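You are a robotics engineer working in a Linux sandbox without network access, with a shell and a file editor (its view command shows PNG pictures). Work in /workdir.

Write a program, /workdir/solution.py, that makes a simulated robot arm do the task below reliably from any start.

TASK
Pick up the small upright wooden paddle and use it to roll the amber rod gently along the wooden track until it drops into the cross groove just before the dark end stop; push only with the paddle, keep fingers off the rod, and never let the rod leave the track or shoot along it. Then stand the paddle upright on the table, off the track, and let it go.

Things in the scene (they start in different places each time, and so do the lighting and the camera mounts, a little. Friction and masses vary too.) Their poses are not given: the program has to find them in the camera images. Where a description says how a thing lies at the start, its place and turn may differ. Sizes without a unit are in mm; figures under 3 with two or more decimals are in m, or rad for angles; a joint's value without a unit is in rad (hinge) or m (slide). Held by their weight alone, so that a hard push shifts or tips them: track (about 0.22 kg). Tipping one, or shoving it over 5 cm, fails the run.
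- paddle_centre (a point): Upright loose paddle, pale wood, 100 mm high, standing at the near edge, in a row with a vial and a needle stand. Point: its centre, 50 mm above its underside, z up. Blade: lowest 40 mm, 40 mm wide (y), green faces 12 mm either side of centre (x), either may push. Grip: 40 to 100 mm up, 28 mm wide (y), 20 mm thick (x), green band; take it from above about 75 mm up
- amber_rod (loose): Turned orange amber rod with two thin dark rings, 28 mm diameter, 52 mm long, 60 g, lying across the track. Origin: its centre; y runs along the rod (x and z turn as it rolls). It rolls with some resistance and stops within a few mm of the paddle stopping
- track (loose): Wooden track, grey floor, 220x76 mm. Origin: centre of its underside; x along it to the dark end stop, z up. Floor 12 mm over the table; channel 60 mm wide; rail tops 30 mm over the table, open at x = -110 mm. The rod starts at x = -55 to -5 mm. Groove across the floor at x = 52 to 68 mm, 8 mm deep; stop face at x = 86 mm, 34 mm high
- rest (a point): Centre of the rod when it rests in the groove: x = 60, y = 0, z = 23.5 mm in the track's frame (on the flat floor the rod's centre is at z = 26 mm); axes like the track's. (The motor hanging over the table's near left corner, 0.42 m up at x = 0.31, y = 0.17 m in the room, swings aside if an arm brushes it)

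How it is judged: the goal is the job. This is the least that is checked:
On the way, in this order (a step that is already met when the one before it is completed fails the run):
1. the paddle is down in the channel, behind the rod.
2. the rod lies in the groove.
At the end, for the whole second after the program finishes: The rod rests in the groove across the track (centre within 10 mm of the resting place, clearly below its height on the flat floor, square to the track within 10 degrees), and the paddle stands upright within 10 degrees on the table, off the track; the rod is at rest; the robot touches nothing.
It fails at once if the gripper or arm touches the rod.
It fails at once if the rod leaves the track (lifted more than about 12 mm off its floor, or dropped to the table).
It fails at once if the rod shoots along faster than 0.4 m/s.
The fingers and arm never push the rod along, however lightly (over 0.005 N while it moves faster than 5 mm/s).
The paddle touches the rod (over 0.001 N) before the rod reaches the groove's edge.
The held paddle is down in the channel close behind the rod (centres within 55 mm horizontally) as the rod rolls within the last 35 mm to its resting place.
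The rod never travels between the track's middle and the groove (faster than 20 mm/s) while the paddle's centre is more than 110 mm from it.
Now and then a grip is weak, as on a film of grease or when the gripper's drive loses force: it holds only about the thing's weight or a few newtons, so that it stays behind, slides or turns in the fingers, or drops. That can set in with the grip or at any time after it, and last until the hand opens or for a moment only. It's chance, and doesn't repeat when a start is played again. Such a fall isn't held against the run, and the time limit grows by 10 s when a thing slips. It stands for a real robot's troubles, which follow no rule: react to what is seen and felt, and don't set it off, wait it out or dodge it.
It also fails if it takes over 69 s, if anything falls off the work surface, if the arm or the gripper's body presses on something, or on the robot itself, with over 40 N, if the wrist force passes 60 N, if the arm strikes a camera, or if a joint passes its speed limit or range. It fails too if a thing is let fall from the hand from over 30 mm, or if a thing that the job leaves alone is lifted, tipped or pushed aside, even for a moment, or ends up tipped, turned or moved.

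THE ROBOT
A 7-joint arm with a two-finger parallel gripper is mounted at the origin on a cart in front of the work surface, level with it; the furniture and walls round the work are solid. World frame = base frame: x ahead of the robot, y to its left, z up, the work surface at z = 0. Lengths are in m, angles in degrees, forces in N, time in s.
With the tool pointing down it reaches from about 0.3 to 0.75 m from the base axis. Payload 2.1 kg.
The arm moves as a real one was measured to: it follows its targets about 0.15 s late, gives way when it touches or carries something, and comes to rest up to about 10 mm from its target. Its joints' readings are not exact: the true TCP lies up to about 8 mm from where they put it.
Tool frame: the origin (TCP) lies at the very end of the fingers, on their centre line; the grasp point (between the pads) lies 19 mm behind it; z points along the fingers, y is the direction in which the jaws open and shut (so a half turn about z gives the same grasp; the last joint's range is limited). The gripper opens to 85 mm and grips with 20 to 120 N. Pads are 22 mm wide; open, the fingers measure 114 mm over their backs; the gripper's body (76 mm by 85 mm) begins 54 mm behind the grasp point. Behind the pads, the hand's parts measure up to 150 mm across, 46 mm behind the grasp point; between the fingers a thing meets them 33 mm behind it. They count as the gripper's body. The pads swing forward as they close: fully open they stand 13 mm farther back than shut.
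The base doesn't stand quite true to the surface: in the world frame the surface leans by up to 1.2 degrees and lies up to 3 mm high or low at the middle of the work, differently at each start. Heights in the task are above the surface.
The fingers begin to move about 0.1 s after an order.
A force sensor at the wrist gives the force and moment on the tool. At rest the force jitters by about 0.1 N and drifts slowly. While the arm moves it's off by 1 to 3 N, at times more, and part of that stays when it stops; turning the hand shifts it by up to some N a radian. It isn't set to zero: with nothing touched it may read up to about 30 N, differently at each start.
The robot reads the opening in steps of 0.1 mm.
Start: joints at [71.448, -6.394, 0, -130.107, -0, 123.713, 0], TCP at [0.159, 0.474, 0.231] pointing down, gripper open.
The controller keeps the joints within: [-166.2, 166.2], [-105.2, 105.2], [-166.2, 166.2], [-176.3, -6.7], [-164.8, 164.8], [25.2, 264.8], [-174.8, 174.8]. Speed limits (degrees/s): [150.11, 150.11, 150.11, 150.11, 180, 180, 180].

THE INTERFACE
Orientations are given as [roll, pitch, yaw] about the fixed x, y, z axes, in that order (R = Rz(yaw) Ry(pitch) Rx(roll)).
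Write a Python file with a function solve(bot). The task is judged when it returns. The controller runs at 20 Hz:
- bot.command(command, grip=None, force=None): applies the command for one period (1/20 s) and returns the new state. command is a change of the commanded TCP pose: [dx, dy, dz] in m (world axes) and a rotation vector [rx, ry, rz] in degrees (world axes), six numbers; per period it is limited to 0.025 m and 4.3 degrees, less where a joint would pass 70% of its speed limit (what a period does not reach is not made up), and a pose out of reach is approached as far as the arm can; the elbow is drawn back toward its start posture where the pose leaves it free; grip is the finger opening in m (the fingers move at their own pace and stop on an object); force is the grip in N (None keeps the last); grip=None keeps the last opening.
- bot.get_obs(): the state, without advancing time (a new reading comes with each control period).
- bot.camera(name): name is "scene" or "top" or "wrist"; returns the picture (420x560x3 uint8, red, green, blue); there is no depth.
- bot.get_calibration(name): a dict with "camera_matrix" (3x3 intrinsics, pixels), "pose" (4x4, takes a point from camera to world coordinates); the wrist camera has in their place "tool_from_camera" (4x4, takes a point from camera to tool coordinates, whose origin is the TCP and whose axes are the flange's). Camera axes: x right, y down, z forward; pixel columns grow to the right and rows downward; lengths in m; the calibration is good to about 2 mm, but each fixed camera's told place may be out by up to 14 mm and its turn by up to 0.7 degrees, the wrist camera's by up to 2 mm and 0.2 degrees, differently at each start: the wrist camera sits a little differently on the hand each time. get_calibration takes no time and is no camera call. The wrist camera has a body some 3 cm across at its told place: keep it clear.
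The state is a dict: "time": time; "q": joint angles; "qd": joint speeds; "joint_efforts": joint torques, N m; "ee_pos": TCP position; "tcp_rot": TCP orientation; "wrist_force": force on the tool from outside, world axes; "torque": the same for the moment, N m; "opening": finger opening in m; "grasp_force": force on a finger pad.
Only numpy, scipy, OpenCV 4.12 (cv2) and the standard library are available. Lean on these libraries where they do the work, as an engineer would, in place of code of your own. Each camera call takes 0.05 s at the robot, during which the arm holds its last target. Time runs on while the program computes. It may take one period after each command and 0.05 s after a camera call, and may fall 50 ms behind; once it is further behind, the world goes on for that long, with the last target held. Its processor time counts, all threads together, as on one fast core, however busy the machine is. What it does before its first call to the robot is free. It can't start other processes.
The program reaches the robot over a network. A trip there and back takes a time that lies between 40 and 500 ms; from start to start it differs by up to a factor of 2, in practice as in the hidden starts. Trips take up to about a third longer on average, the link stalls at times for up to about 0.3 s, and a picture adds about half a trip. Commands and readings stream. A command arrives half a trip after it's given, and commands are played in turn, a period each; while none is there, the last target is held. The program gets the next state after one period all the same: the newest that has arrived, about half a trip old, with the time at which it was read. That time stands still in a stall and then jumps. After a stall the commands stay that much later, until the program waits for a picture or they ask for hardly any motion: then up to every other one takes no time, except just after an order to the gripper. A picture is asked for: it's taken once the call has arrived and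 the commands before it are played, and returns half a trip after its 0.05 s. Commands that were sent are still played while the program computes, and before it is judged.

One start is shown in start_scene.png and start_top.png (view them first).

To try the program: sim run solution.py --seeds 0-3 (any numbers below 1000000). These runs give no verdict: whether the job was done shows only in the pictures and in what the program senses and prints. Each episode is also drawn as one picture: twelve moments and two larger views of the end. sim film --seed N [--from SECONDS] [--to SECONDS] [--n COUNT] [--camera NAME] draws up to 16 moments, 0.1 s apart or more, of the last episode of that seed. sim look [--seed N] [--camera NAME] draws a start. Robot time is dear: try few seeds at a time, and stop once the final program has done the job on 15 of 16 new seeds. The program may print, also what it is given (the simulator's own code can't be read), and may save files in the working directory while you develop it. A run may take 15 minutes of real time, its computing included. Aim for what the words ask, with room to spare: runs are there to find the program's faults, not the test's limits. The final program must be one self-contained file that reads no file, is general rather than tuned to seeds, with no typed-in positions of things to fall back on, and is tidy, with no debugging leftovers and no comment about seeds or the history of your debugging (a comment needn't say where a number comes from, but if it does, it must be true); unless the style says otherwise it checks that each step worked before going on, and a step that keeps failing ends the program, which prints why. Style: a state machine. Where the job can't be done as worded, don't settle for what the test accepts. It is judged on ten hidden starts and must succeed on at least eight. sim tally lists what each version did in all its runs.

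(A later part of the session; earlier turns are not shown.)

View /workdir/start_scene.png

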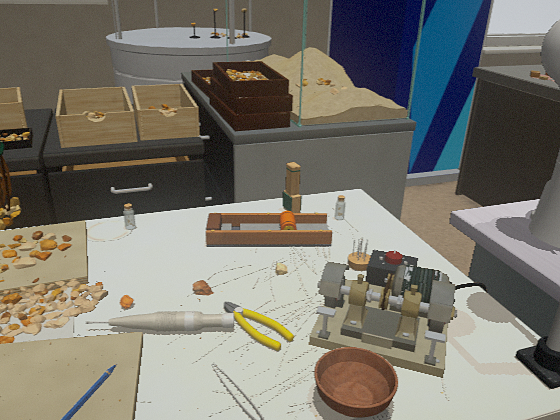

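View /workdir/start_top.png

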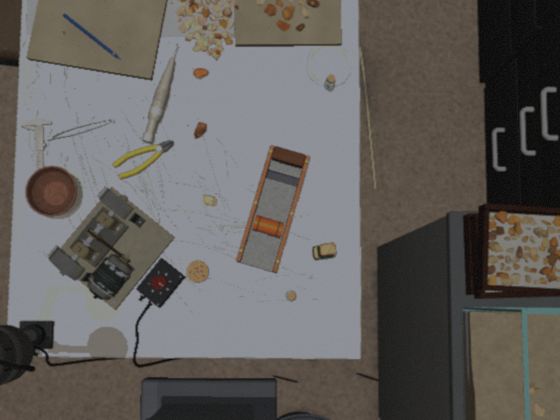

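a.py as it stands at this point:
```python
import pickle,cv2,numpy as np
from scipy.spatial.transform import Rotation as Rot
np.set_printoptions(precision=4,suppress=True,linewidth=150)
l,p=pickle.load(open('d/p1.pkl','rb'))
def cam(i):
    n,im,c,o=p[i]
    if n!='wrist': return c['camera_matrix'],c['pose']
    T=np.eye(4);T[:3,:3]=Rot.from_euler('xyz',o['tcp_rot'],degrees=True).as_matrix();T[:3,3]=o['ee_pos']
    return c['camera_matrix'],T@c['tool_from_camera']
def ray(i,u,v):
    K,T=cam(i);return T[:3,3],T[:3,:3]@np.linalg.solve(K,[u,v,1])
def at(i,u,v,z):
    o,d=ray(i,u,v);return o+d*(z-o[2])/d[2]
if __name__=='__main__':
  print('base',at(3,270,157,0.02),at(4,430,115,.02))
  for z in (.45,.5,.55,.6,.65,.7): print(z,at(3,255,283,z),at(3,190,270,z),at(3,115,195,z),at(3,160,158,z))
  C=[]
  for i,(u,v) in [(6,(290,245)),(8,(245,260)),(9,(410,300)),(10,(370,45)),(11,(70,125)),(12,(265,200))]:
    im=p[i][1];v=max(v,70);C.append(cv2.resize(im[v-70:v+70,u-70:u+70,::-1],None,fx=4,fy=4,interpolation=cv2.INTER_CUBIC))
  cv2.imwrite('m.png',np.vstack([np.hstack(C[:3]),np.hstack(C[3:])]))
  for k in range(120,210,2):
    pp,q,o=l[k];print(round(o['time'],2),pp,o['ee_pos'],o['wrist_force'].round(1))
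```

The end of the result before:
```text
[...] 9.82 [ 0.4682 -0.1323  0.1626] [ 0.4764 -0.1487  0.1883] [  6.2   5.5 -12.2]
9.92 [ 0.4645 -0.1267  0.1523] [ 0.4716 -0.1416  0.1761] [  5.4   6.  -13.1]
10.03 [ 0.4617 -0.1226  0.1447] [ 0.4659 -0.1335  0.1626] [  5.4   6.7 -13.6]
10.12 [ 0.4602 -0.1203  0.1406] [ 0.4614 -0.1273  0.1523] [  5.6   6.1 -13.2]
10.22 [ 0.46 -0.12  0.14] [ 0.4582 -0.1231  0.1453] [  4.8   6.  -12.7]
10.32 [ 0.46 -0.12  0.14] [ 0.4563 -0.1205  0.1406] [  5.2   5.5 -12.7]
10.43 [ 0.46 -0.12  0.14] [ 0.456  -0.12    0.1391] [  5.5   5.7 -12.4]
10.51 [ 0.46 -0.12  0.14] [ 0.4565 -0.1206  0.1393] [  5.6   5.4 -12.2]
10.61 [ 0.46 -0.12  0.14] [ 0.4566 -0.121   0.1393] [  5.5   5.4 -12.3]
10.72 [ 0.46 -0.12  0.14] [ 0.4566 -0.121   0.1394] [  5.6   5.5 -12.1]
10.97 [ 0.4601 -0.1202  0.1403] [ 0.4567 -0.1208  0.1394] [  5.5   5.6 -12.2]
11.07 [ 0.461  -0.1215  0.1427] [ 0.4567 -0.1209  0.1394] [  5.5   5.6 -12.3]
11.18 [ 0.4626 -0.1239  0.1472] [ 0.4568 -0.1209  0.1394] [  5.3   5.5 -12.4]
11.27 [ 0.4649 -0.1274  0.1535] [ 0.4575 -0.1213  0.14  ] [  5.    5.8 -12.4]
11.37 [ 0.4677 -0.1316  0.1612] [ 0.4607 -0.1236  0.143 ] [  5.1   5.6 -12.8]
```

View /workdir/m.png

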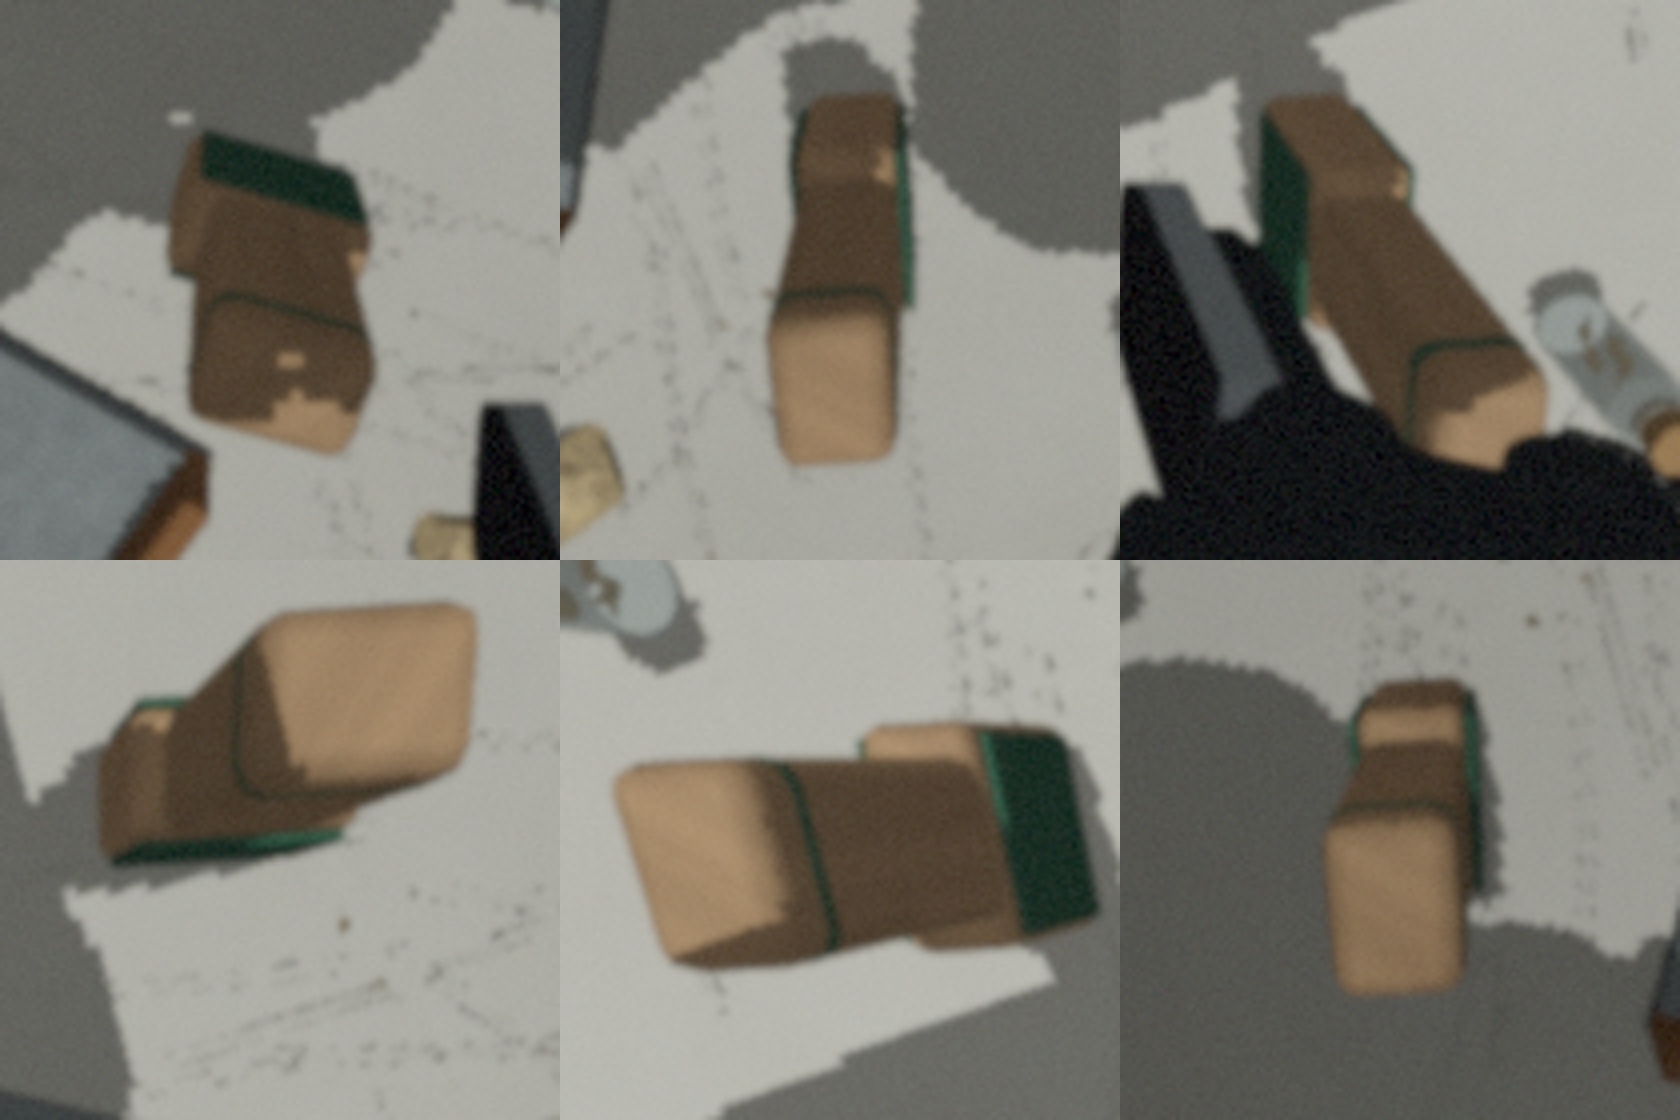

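```bash
cd /workdir; cat > vis.py <<'E'
import itertools

import cv2
import numpy as np
from scipy.optimize import least_squares
from scipy.spatial import ConvexHull
from scipy.spatial.transform import Rotation

MM = 1e-3
UP = np.array([0.0, 0.0, 1.0])


# ---------------------------------------------------------------- poses (4x4 matrices)

def pose(xyz=(0, 0, 0), rotvec=(0, 0, 0)):
    T = np.eye(4)
    T[:3, :3] = cv2.Rodrigues(np.asarray(rotvec, float))[0]
    T[:3, 3] = xyz
    return T


def inv(T):
    return np.linalg.inv(T)


def apply(T, points):
    return np.asarray(points) @ T[:3, :3].T + T[:3, 3]


def rotvec_of(T):
    return Rotation.from_matrix(T[:3, :3]).as_rotvec()


def yaw_of(T):
    return np.arctan2(T[1, 0], T[0, 0])


def tilt_of(T):
    return np.degrees(np.arccos(np.clip(T[2, 2], -1, 1)))


# ---------------------------------------------------------------- models of the things

# Colours as (R - B, G - R) / (R + G + B), which shadows hardly change.
GREY, PALE, BROWN, GREEN, AMBER = (0, 0), (.19, -.09), (.31, -.18), (-.11, .24), (.52, -.30)


class Solid:
    """A convex part of one colour: its bounding planes and points along its edges."""

    def __init__(self, corners_mm, colour, spacing_mm):
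        self.corners = np.array(corners_mm, float) * MM
        self.colour = np.array(colour, float)
        hull = ConvexHull(self.corners)
        self.planes = np.unique(hull.equations.round(7), axis=0)
        points, tangents = [], []
        for i, neighbours in enumerate(hull.neighbors):
            for k, j in enumerate(neighbours):
                if j > i and hull.equations[i, :3] @ hull.equations[j, :3] < 0.999:
                    a, b = self.corners[np.delete(hull.simplices[i], k)]
                    length = np.linalg.norm(b - a)
                    n = int(length / (spacing_mm * MM))
                    points += [a + (b - a) * (m + 0.5) / n for m in range(n)]
                    tangents += [(b - a) / length] * n
        self.points = np.reshape(points, (-1, 3))
        self.tangents = np.reshape(tangents, (-1, 3))

    def depth(self, origin, rays):
        """How far along each ray the solid begins; inf where the ray misses it."""
        slope = rays @ self.planes[:, :3].T
        slope[np.abs(slope) < 1e-12] = 1e-12
        t = -(self.planes[:, :3] @ origin + self.planes[:, 3]) / slope
        enter = np.where(slope < 0, t, -np.inf).max(axis=1)
        leave = np.where(slope > 0, t, np.inf).min(axis=1)
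        return np.where(enter < leave, enter, np.inf)


def box(x, y, z, colour, spacing, bevel=0.0):
    limits = np.array([x, y, z], float)
    corners = np.array(list(itertools.product(*limits)))
    if bevel:
        inward = bevel * np.sign(limits.mean(axis=1) - corners)
        corners = np.vstack([corners + inward * (1 - axis) for axis in np.eye(3)])
    return Solid(corners, colour, spacing)


# The paddle's origin is the middle of its underside.
PADDLE = [box((-10, 10), (-14, 14), (36, 100), PALE, 3, bevel=1.7),
          box((-11, 11), (-20, 20), (0, 40), PALE, 3, bevel=1.7),
          box((10, 12), (-18, 18), (2, 38), GREEN, 3),
          box((-12, -10), (-18, 18), (2, 38), GREEN, 3)]
TRACK = [box((-110, 110), (30, 38), (0, 30), BROWN, 4),
         box((-110, 110), (-38, -30), (0, 30), BROWN, 4),
         box((86, 110), (-30, 30), (0, 34), BROWN, 3),
         box((-110, 86), (-30, 30), (0, 12), GREY, 4)]
ROD = [Solid([(14 * np.cos(a), y, 14 * np.sin(a)) for y in (-26, 26)
              for a in np.linspace(0, 2 * np.pi, 24, endpoint=False)], AMBER, 4)]


# ---------------------------------------------------------------- vision

class View:
    """One picture with its camera pose, reduced to white-balanced colour ratios."""

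    def __init__(self, image, K, camera):
        self.K, self.camera, self.from_world = K, camera, inv(camera)
        self.eye = camera[:3, 3]
        rgb = cv2.GaussianBlur(image.astype(np.float32), (0, 0), 0.7)
        sample = rgb[::6, ::6].reshape(-1, 3)
        lightness = sample.min(axis=1)
        table = np.median(sample[lightness >= np.percentile(lightness, 88)], axis=0)
        r, g, b = cv2.split(rgb * (1 / table).astype(np.float32))
        total = r + g + b
        self.light = total / 3
        self.tint = cv2.merge([r - b, g - r])
        self.chroma = self.tint / (total + 0.05)[..., None]
        black = ((self.light < 0.13) & (np.abs(self.tint).max(axis=2) < 0.05)).astype(np.uint8)
        black = cv2.morphologyEx(black, cv2.MORPH_OPEN, np.ones((5, 5), np.uint8))
        self.fingers = cv2.dilate(black, np.ones((7, 7), np.uint8)) > 0
        self.wood = (self.chroma[..., 0] > 0.10) & (self.chroma[..., 1] < -0.03) & (black == 0)
        self.green = (self.chroma[..., 1] > 0.09) & (self.tint[..., 1] > 0.05)

    def project(self, points):
        p = apply(self.from_world, points) @ self.K.T
        return p[..., :2] / p[..., 2:]

    def rays(self, pixels):
        pixels = np.reshape(pixels, (-1, 2))
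        return np.c_[pixels, np.ones(len(pixels))] @ (self.camera[:3, :3] @ inv(self.K)).T

    def on_plane(self, pixels, height, frame=np.eye(4)):
        """Where the pixels' rays meet the plane z = height of a frame, in that frame."""
        eye, rays = apply(inv(frame), self.eye), self.rays(pixels) @ frame[:3, :3]
        return eye + rays * ((height - eye[2]) / rays[:, 2:])

    def unhidden(self, pixels):
        u, v = np.round(pixels).astype(int).T
        h, w = self.fingers.shape
        inside = (u > 2) & (u < w - 3) & (v > 2) & (v < h - 3)
        return inside & ~self.fingers[v.clip(0, h - 1), u.clip(0, w - 1)]

    def render(self, pixels, things):
        """The colour and depth that posed models give the pixels."""
        rays = self.rays(pixels)
        colour, nearest = np.zeros((len(rays), 2)), np.full(len(rays), np.inf)
        for model, T in things:
            eye, local = apply(inv(T), self.eye), rays @ T[:3, :3]
            for solid in model:
                depth = solid.depth(eye, local)
                colour[depth < nearest] = solid.colour
                nearest = np.minimum(nearest, depth)
        return colour, nearest

    def outline(self, model, T, others):
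        """Visible model edge points with a change of colour: points, normals, colour steps."""
        points = np.vstack([s.points for s in model])
        tangents = np.vstack([s.tangents for s in model])
        pixels = self.project(apply(T, points))
        along = self.project(apply(T, points + MM * tangents)) - pixels
        normals = along[:, ::-1] * (1, -1) / (np.linalg.norm(along, axis=1, keepdims=True) + 1e-9)
        things = [(model, T), *others]
        ahead, depth_a = self.render(pixels + 0.03 * normals, things)
        behind, depth_b = self.render(pixels - 0.03 * normals, things)
        own_depth = apply(self.from_world @ T, points)[:, 2]
        step = ahead - behind
        keep = ((np.linalg.norm(step, axis=1) > 0.17) & self.unhidden(pixels)
                & (np.minimum(depth_a, depth_b) > own_depth - 2 * MM))
        return points[keep], normals[keep], step[keep]

    def find_edges(self, pixels, normals, steps, reach):
        """Offset along each normal of the best matching colour edge, and whether there is one."""
        offsets = np.arange(-reach - 1, reach + 1.1, 0.5)
        grid = (pixels[:, None] + offsets[:, None] * normals[:, None]).astype(np.float32)
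        unit = steps / (steps ** 2).sum(axis=1, keepdims=True)

        def rise(image):
            profile = cv2.remap(image, grid, None, cv2.INTER_LINEAR, borderMode=cv2.BORDER_REPLICATE)
            profile = np.einsum("nkc,nc->nk", profile, unit)
            return np.maximum(profile[:, 4:] - profile[:, :-4], 0)

        strength = np.sqrt(rise(self.chroma) * rise(self.tint))
        offsets = offsets[2:-2]
        best = (strength * np.exp(-0.5 * (offsets / reach) ** 2)).argmax(axis=1)
        weights = (strength * (np.abs(offsets - offsets[best, None]) <= 1.5)) ** 3 + 1e-12
        found = strength[np.arange(len(best)), best] > 0.22
        return weights @ offsets / weights.sum(axis=1), found

    def fit(self, model, guess, spread_mm, spread_deg, others=(), reaches=(10, 6, 3)):
        """Refine a pose on the model's edges. The spreads say, along the model's own axes, how far
        it may be from the guess. Returns the pose and the share of its outline that was found."""
        spread = np.r_[np.multiply(spread_mm, MM), np.radians(spread_deg)]
        x = np.zeros(6)

        def posed(x):
            return guess @ pose((x * spread)[:3], (x * spread)[3:])

        for reach in reaches:
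            points, normals, steps = self.outline(model, posed(x), others)
            if len(points) < 8:
                return guess, 0.0
            pixels = self.project(apply(posed(x), points))
            offsets, found = self.find_edges(pixels, normals, steps, reach)
            edges = pixels + offsets[:, None] * normals

            def misses(x):
                return ((self.project(apply(posed(x), points)) - edges) * normals).sum(axis=1)

            def residuals(x):
                miss = misses(x)[found]
                return np.r_[0.4 * miss / np.sqrt(1 + (2.5 * miss / reach) ** 2), x]

            x = least_squares(residuals, x, method="lm", ftol=1e-3, x_scale=1.0).x
        return posed(x), float(np.mean(found & (np.abs(misses(x)) < 1.5)))

    def silhouette(self, model, T):
        mask = np.zeros(self.wood.shape, np.uint8)
        for solid in model:
            if solid.colour.any():
                corners = np.round(8 * self.project(apply(T, solid.corners))).astype(np.int32)
                cv2.fillConvexPoly(mask, cv2.convexHull(corners), 1, shift=3)
        return mask

    def snap(self, model, T, reach_px):
        """Shift a rough pose, at its height, to where its silhouette best covers wood."""
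        mask = self.silhouette(model, T)
        u, v, w, h = cv2.boundingRect(cv2.dilate(mask, np.ones((11, 11), np.uint8)))
        if w == 0:
            return T
        seen = np.pad((self.wood | self.green).astype(np.float32), reach_px)
        match = cv2.matchTemplate(seen[v:v + h + 2 * reach_px, u:u + w + 2 * reach_px],
                                  mask[v:v + h, u:u + w].astype(np.float32), cv2.TM_CCOEFF)
        shift = np.subtract(cv2.minMaxLoc(match)[3], reach_px)
        middle = apply(T, np.vstack([s.corners for s in model]).mean(axis=0))
        return pose(self.on_plane(self.project(middle) + shift, middle[2])[0] - middle) @ T

    def blobs(self):
        """Pixel lists of the wood-coloured patches."""
        mask = cv2.morphologyEx((self.wood | self.green).astype(np.uint8), cv2.MORPH_CLOSE,
                                np.ones((3, 3), np.uint8))
        contours, _ = cv2.findContours(mask, cv2.RETR_LIST, cv2.CHAIN_APPROX_NONE)
        return [c[:, 0].astype(float) for c in contours if cv2.contourArea(c, oriented=True) < -8]


def footprint(view, blob, height):
    """Centre, length, width and heading of a patch that lies at the given height."""
    points = view.on_plane(blob, height)[:, :2].astype(np.float32)
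    centre, (a, b), angle = cv2.minAreaRect(points)
    return np.array(centre), max(a, b), min(a, b), np.radians(angle if a >= b else angle + 90)


def find_track(view):
    """The track's pose from a picture that shows all of it, and the fit's quality."""
    fits = [(None, 0.0)]
    for blob in view.blobs():
        centre, length, width, heading = footprint(view, blob, 25 * MM)
        if 0.19 < length < 0.29 and 0.06 < width < 0.14:
            for turn in (0, np.pi):
                guess = view.snap(TRACK, pose((*centre, 0), UP * (heading + turn)), 20)
                fits.append(view.fit(TRACK, guess, (20, 20, 10), (.1, .1, 10), reaches=(6, 4, 2)))
    return max(fits, key=lambda fit: fit[1])


def find_rod(view, track, others=()):
    """The rod's pose in the track's frame, or None."""
    amber = (view.chroma[..., 0] > 0.42) & (view.light > 0.2)
    points = view.on_plane(np.argwhere(amber)[:, ::-1], 26 * MM, track)
    x = points[(np.abs(points[:, 1]) < 18 * MM) & (points[:, 0] > -0.11) & (points[:, 0] < 0.078), 0]
    if len(x) < 30:
        return None
    guess = track @ pose((np.median(x), 0, 25 * MM))
    rod, support = view.fit(ROD, guess, (8, 2, 1), (.1, .1, 5), [(TRACK, track), *others], (6, 3))
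    return inv(track) @ rod if support > 0.35 else None
E
cat > t1.py <<'E'
from vis import *
from a import p,cam
import time
def draw(im,v,things,s=2):
    o=cv2.resize(im[...,::-1],None,fx=s,fy=s,interpolation=cv2.INTER_CUBIC)
    for i,(m,T) in enumerate(things):
        P,_,_=v.outline(m,T,things[:i]+things[i+1:])
        for q in v.project(apply(T,P)): cv2.circle(o,tuple(np.round((q+.5)*s-.5).astype(int).tolist()),1,(255,0,255),-1)
    return o
if __name__=='__main__':
  t=time.time();v=View(p[0][1],*cam(0));tr,s=find_track(v);print(time.time()-t,tr[:3,3],np.degrees(yaw_of(tr)),s)
  print(find_rod(v,tr)[:3,3])
  pd=pose((0.47,-0.118,0),UP*-0.3);O=[]
  for i in range(5,13):
    t=time.time();v=View(p[i][1],*cam(i));t1=time.time()-t
    T,s=v.fit(TRACK,v.snap(TRACK,tr,30),(20,20,10),(1,1,5));t2=time.time()-t
    P,s2=v.fit(PADDLE,v.snap(PADDLE,pd,30),(20,20,10),(.5,.5,20),[(TRACK,T)]);t3=time.time()-t
    r=find_rod(v,T)
    print(i,np.round([t1,t2,t3],2),T[:3,3]*1e3,np.degrees(rotvec_of(T)).round(1),round(s,2),'|',P[:3,3]*1e3,np.degrees(yaw_of(P)).round(1),round(s2,2),'|',None if r is None else (r[:3,3]*1e3).round(1))
    if i in(6,9,11,12):O.append(draw(p[i][1],v,[(TRACK,T),(PADDLE,P)]+([] if r is None else [(ROD,T@r)])))
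  cv2.imwrite('m.png',np.vstack([np.hstack(O[:2]),np.hstack(O[2:])]))
E
OMP_NUM_THREADS=1 python3 t1.py
```

View /workdir/m.png

```text
0.1208031177520752 [ 0.6139 -0.1933 -0.0013] -31.708759960952555 0.8136363636363636
Traceback (most recent call last):
  File "/workdir/t1.py", line 12, in <module>
    print(find_rod(v,tr)[:3,3])
          ~~~~~~~~~~~~~~^^^^^^
TypeError: 'NoneType' object is not subscriptable
```

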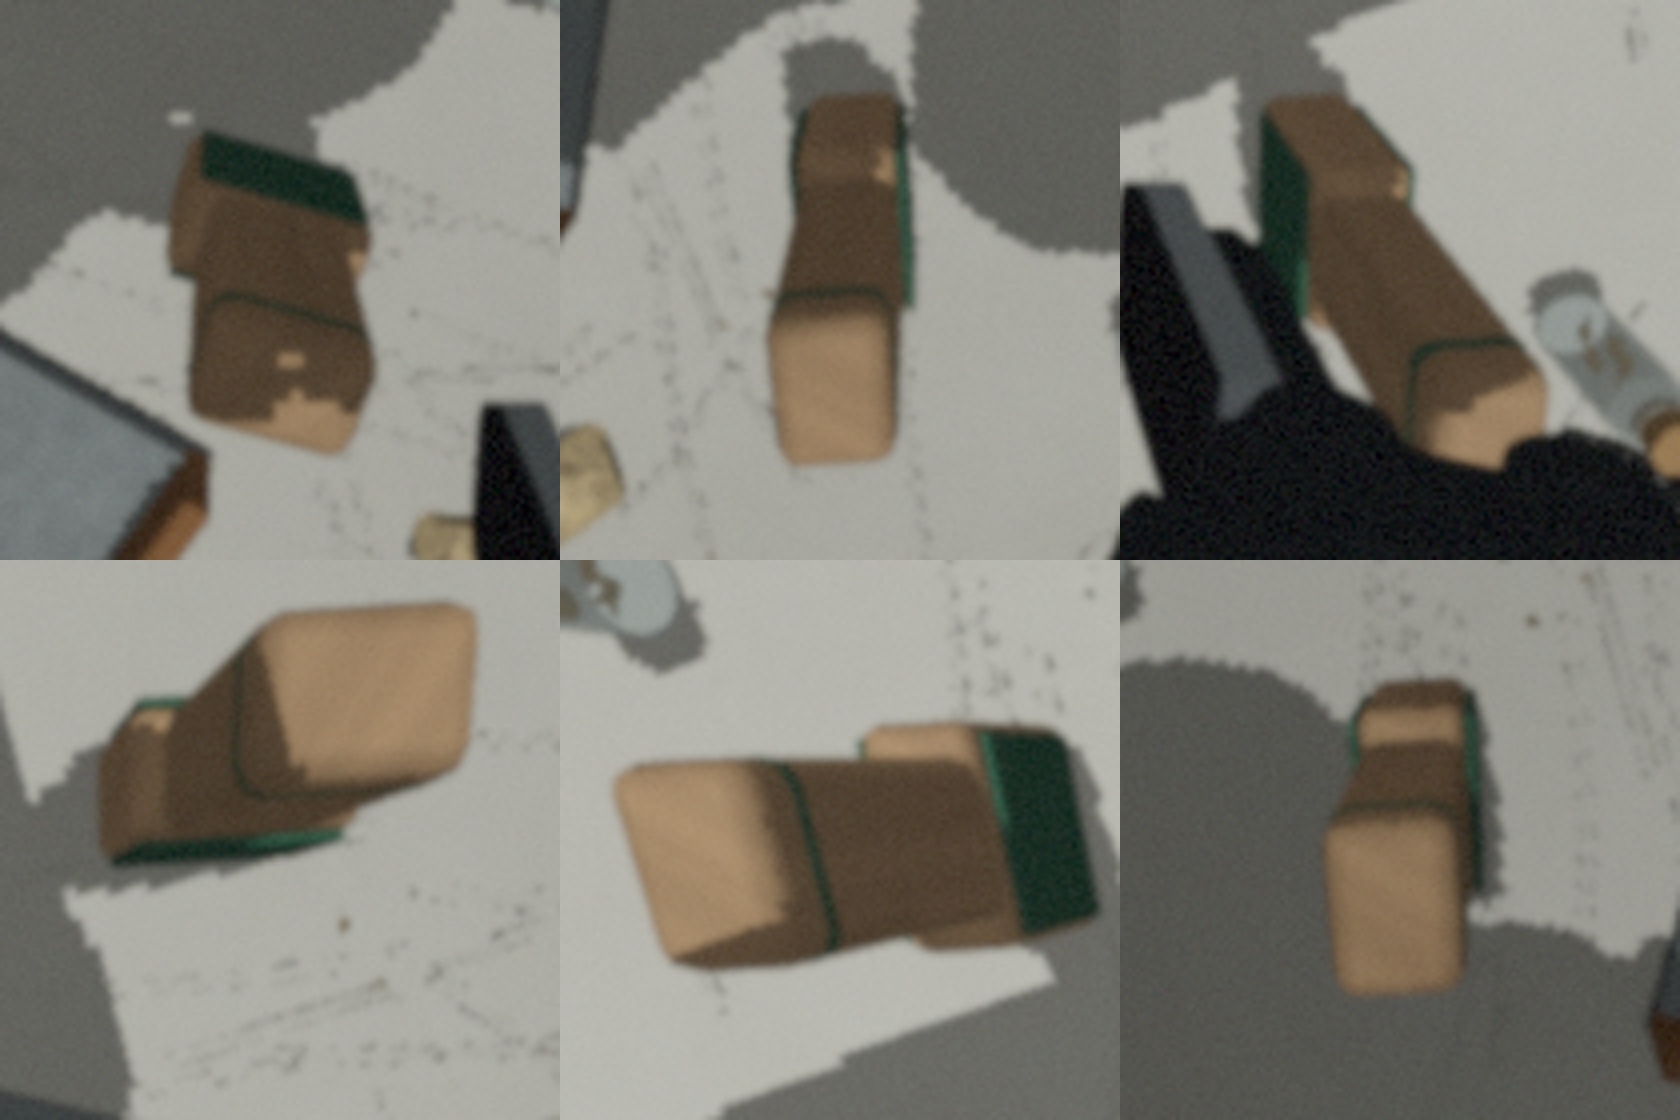

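```bash
cd /workdir; sed -i 's/own_depth - 2 \* MM/own_depth - 4 * MM/' vis.py; sed -i 's/  print(find_rod(v,tr)\[:3,3\])/  print(find_rod(v,tr), v.chroma[175,308],v.light[175,308])/' t1.py; OMP_NUM_THREADS=1 python3 t1.py
```

View /workdir/m.png

```text
0.1209254264831543 [ 0.6148 -0.1932 -0.0043] -31.566327716170882 0.8723404255319149
None [ 0.3477 -0.2267] 0.61403245
5 [0.02 0.05 0.07] [ 618.9382 -201.6655   -2.2502] [  1.3  -0.4 -31.8] 0.9 | [475.0778 -97.6265  -6.778 ] -19.9 0.68 | [-14.2   0.   25. ]
6 [0.02 0.05 0.07] [ 565.5504 -166.7663    2.1325] [  1.   -0.3 -31.7] 0.55 | [480.8235 -96.5872 -10.4829] -15.6 0.73 | [49.6  0.  25.1]
7 [0.02 0.05 0.07] [ 621.4114 -198.5528   -7.5472] [  1.1  -0.3 -31.8] 0.85 | [471.915  -93.4704  -5.544 ] -10.0 0.67 | [-17.2  -0.   25. ]
8 [0.02 0.05 0.07] [ 617.5991 -195.9845   -0.8964] [  1.1  -0.2 -31.5] 0.77 | [475.2737 -89.1343  -8.2842] -16.9 0.72 | [-12.   -0.   25.1]
9 [0.02 0.05 0.07] [ 619.3488 -194.8134   -3.2351] [  0.9  -0.3 -31.7] 0.68 | [470.3015 -90.9322  -0.5925] -7.8 0.73 | [-17.5  -0.   25. ]
10 [0.02 0.05 0.07] [ 616.4716 -198.2444    1.7694] [  0.4  -0.3 -31.9] 0.89 | [472.9829 -93.4772  -5.4306] -14.0 0.79 | [-13.8   0.   25. ]
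11 [0.02 0.05 0.07] [ 614.1237 -200.9859   -0.0417] [ -1.6   0.6 -32. ] 0.88 | [465.8193 -96.3588  -4.2442] -16.3 0.81 | [-15.1  -0.   24.9]
12 [0.02 0.06 0.08] [ 614.2818 -204.2315   -2.7567] [ -0.9   0.4 -31.9] 0.69 | [ 470.3957 -101.9082   -2.1465] -17.8 0.73 | [-11.1  -0.   25.1]
```

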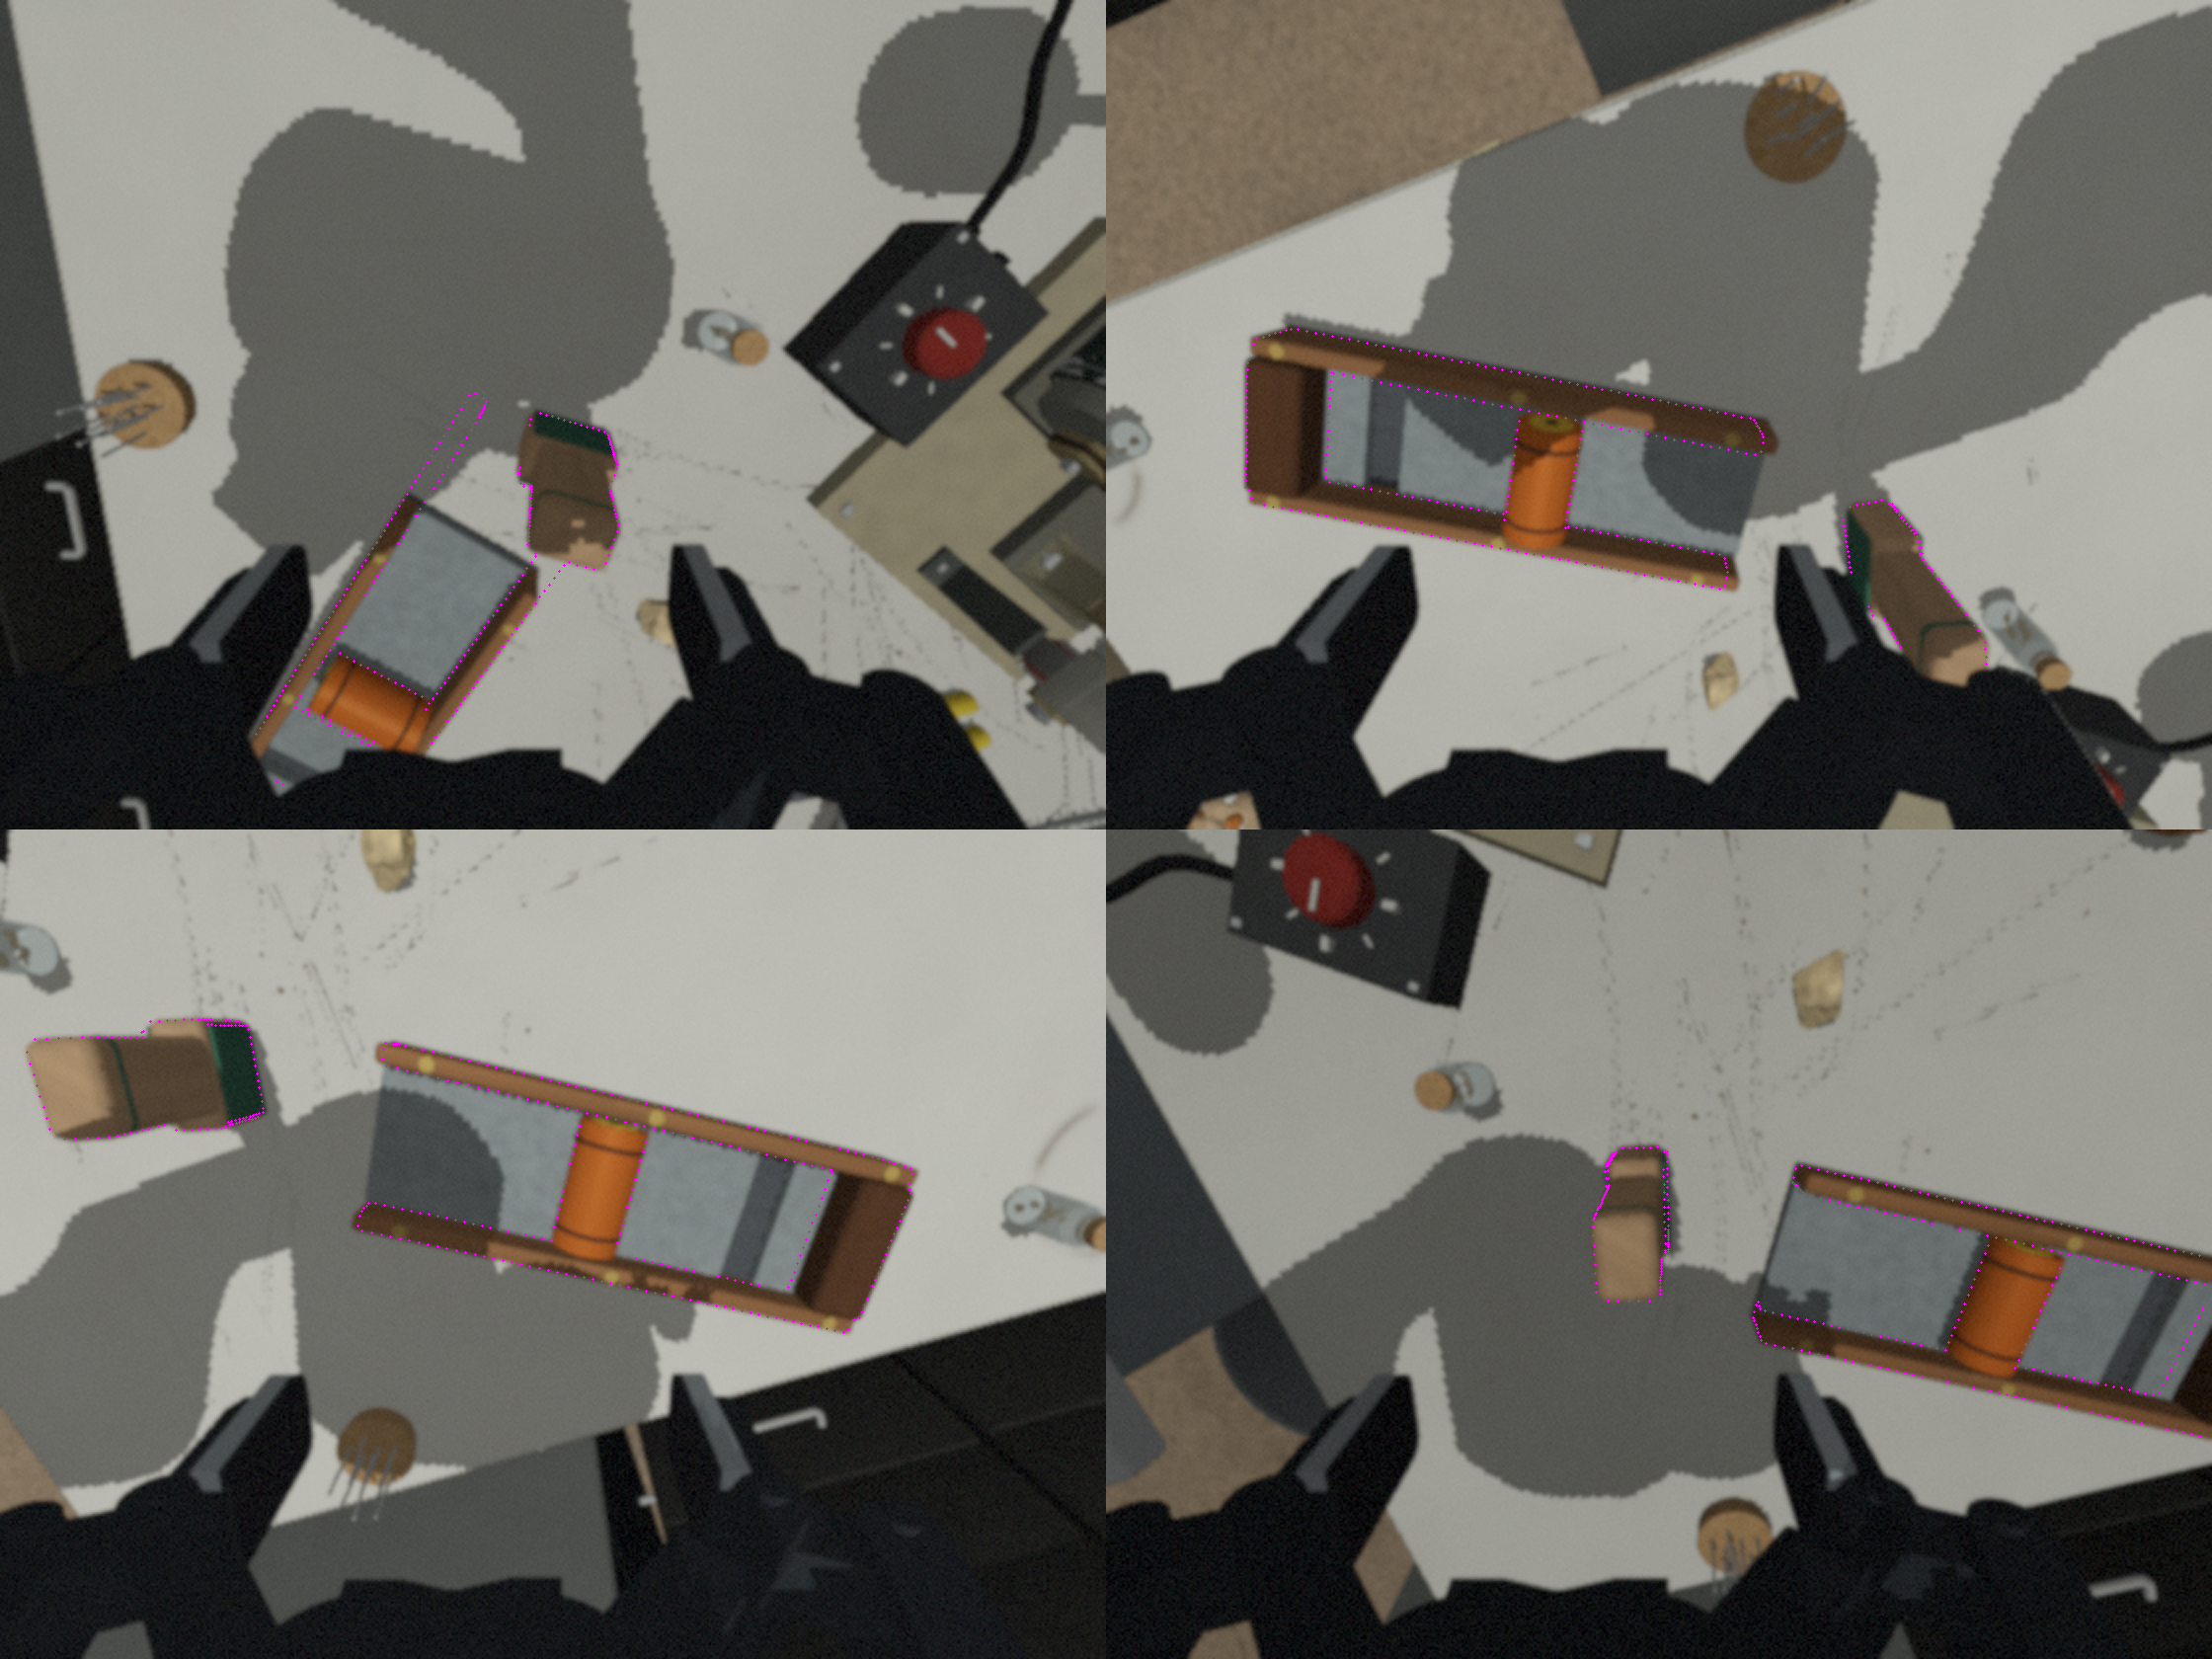

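```bash
cd /workdir; cat > t2.py <<'E'
from vis import *
from a import p,cam
tr=pose((.617,-.198,0),UP*np.radians(-31.7));O=[]
for i in (7,9,10,11):
    v=View(p[i][1],*cam(i))
    T,s=v.fit(TRACK,v.snap(TRACK,tr,30),(20,20,10),(1,1,5))
    X,Y=np.meshgrid(np.arange(-125,125,1/7),np.arange(-5,55,1/7)*(1 if i!=11 else -1))
    g=v.project(apply(T,np.dstack([X,Y,X*0+30])*MM)).astype(np.float32)
    o=cv2.remap(p[i][1][...,::-1].copy(),g,None,cv2.INTER_CUBIC);o=cv2.convertScaleAbs(o,alpha=1.5)
    for x in range(-120,121,10): cv2.line(o,((x+125)*7,0),((x+125)*7,420),(255,0,255) if x in(-110,0,110) else (0,120,0),1)
    for y in (30,38): cv2.line(o,(0,(y+5)*7),(1750,(y+5)*7),(255,0,255),1)
    O.append(o)
cv2.imwrite('m.png',np.vstack(O))
v=View(p[11][1],*cam(11))
for n,(u,w) in dict(top=(38,125),side=(85,125),green=(122,122),rail=(270,127),railsh=(220,205),stop=(445,215),stopface=(422,205),rod=(305,180),floor=(350,190),floorsh=(215,170),tabsh=(250,260),groove=(385,195)).items(): print(n,v.chroma[w,u],v.light[w,u])
E
python3 t2.py
```

View /workdir/m.png

```text
top [ 0.1261 -0.0626] 0.77503675
side [ 0.1483 -0.0776] 0.3506343
green [-0.1134  0.1954] 0.1836123
rail [ 0.2156 -0.1215] 0.5156105
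railsh [ 0.2264 -0.132 ] 0.29631242
stop [ 0.2238 -0.1441] 0.3119596
stopface [ 0.21   -0.1198] 0.16217102
rod [ 0.4159 -0.2399] 0.58084995
floor [-0.0315  0.0182] 0.7107237
floorsh [-0.0368  0.0231] 0.38207176
tabsh [0.0005 0.0031] 0.56823486
groove [-0.0395  0.0153] 0.4194752
```

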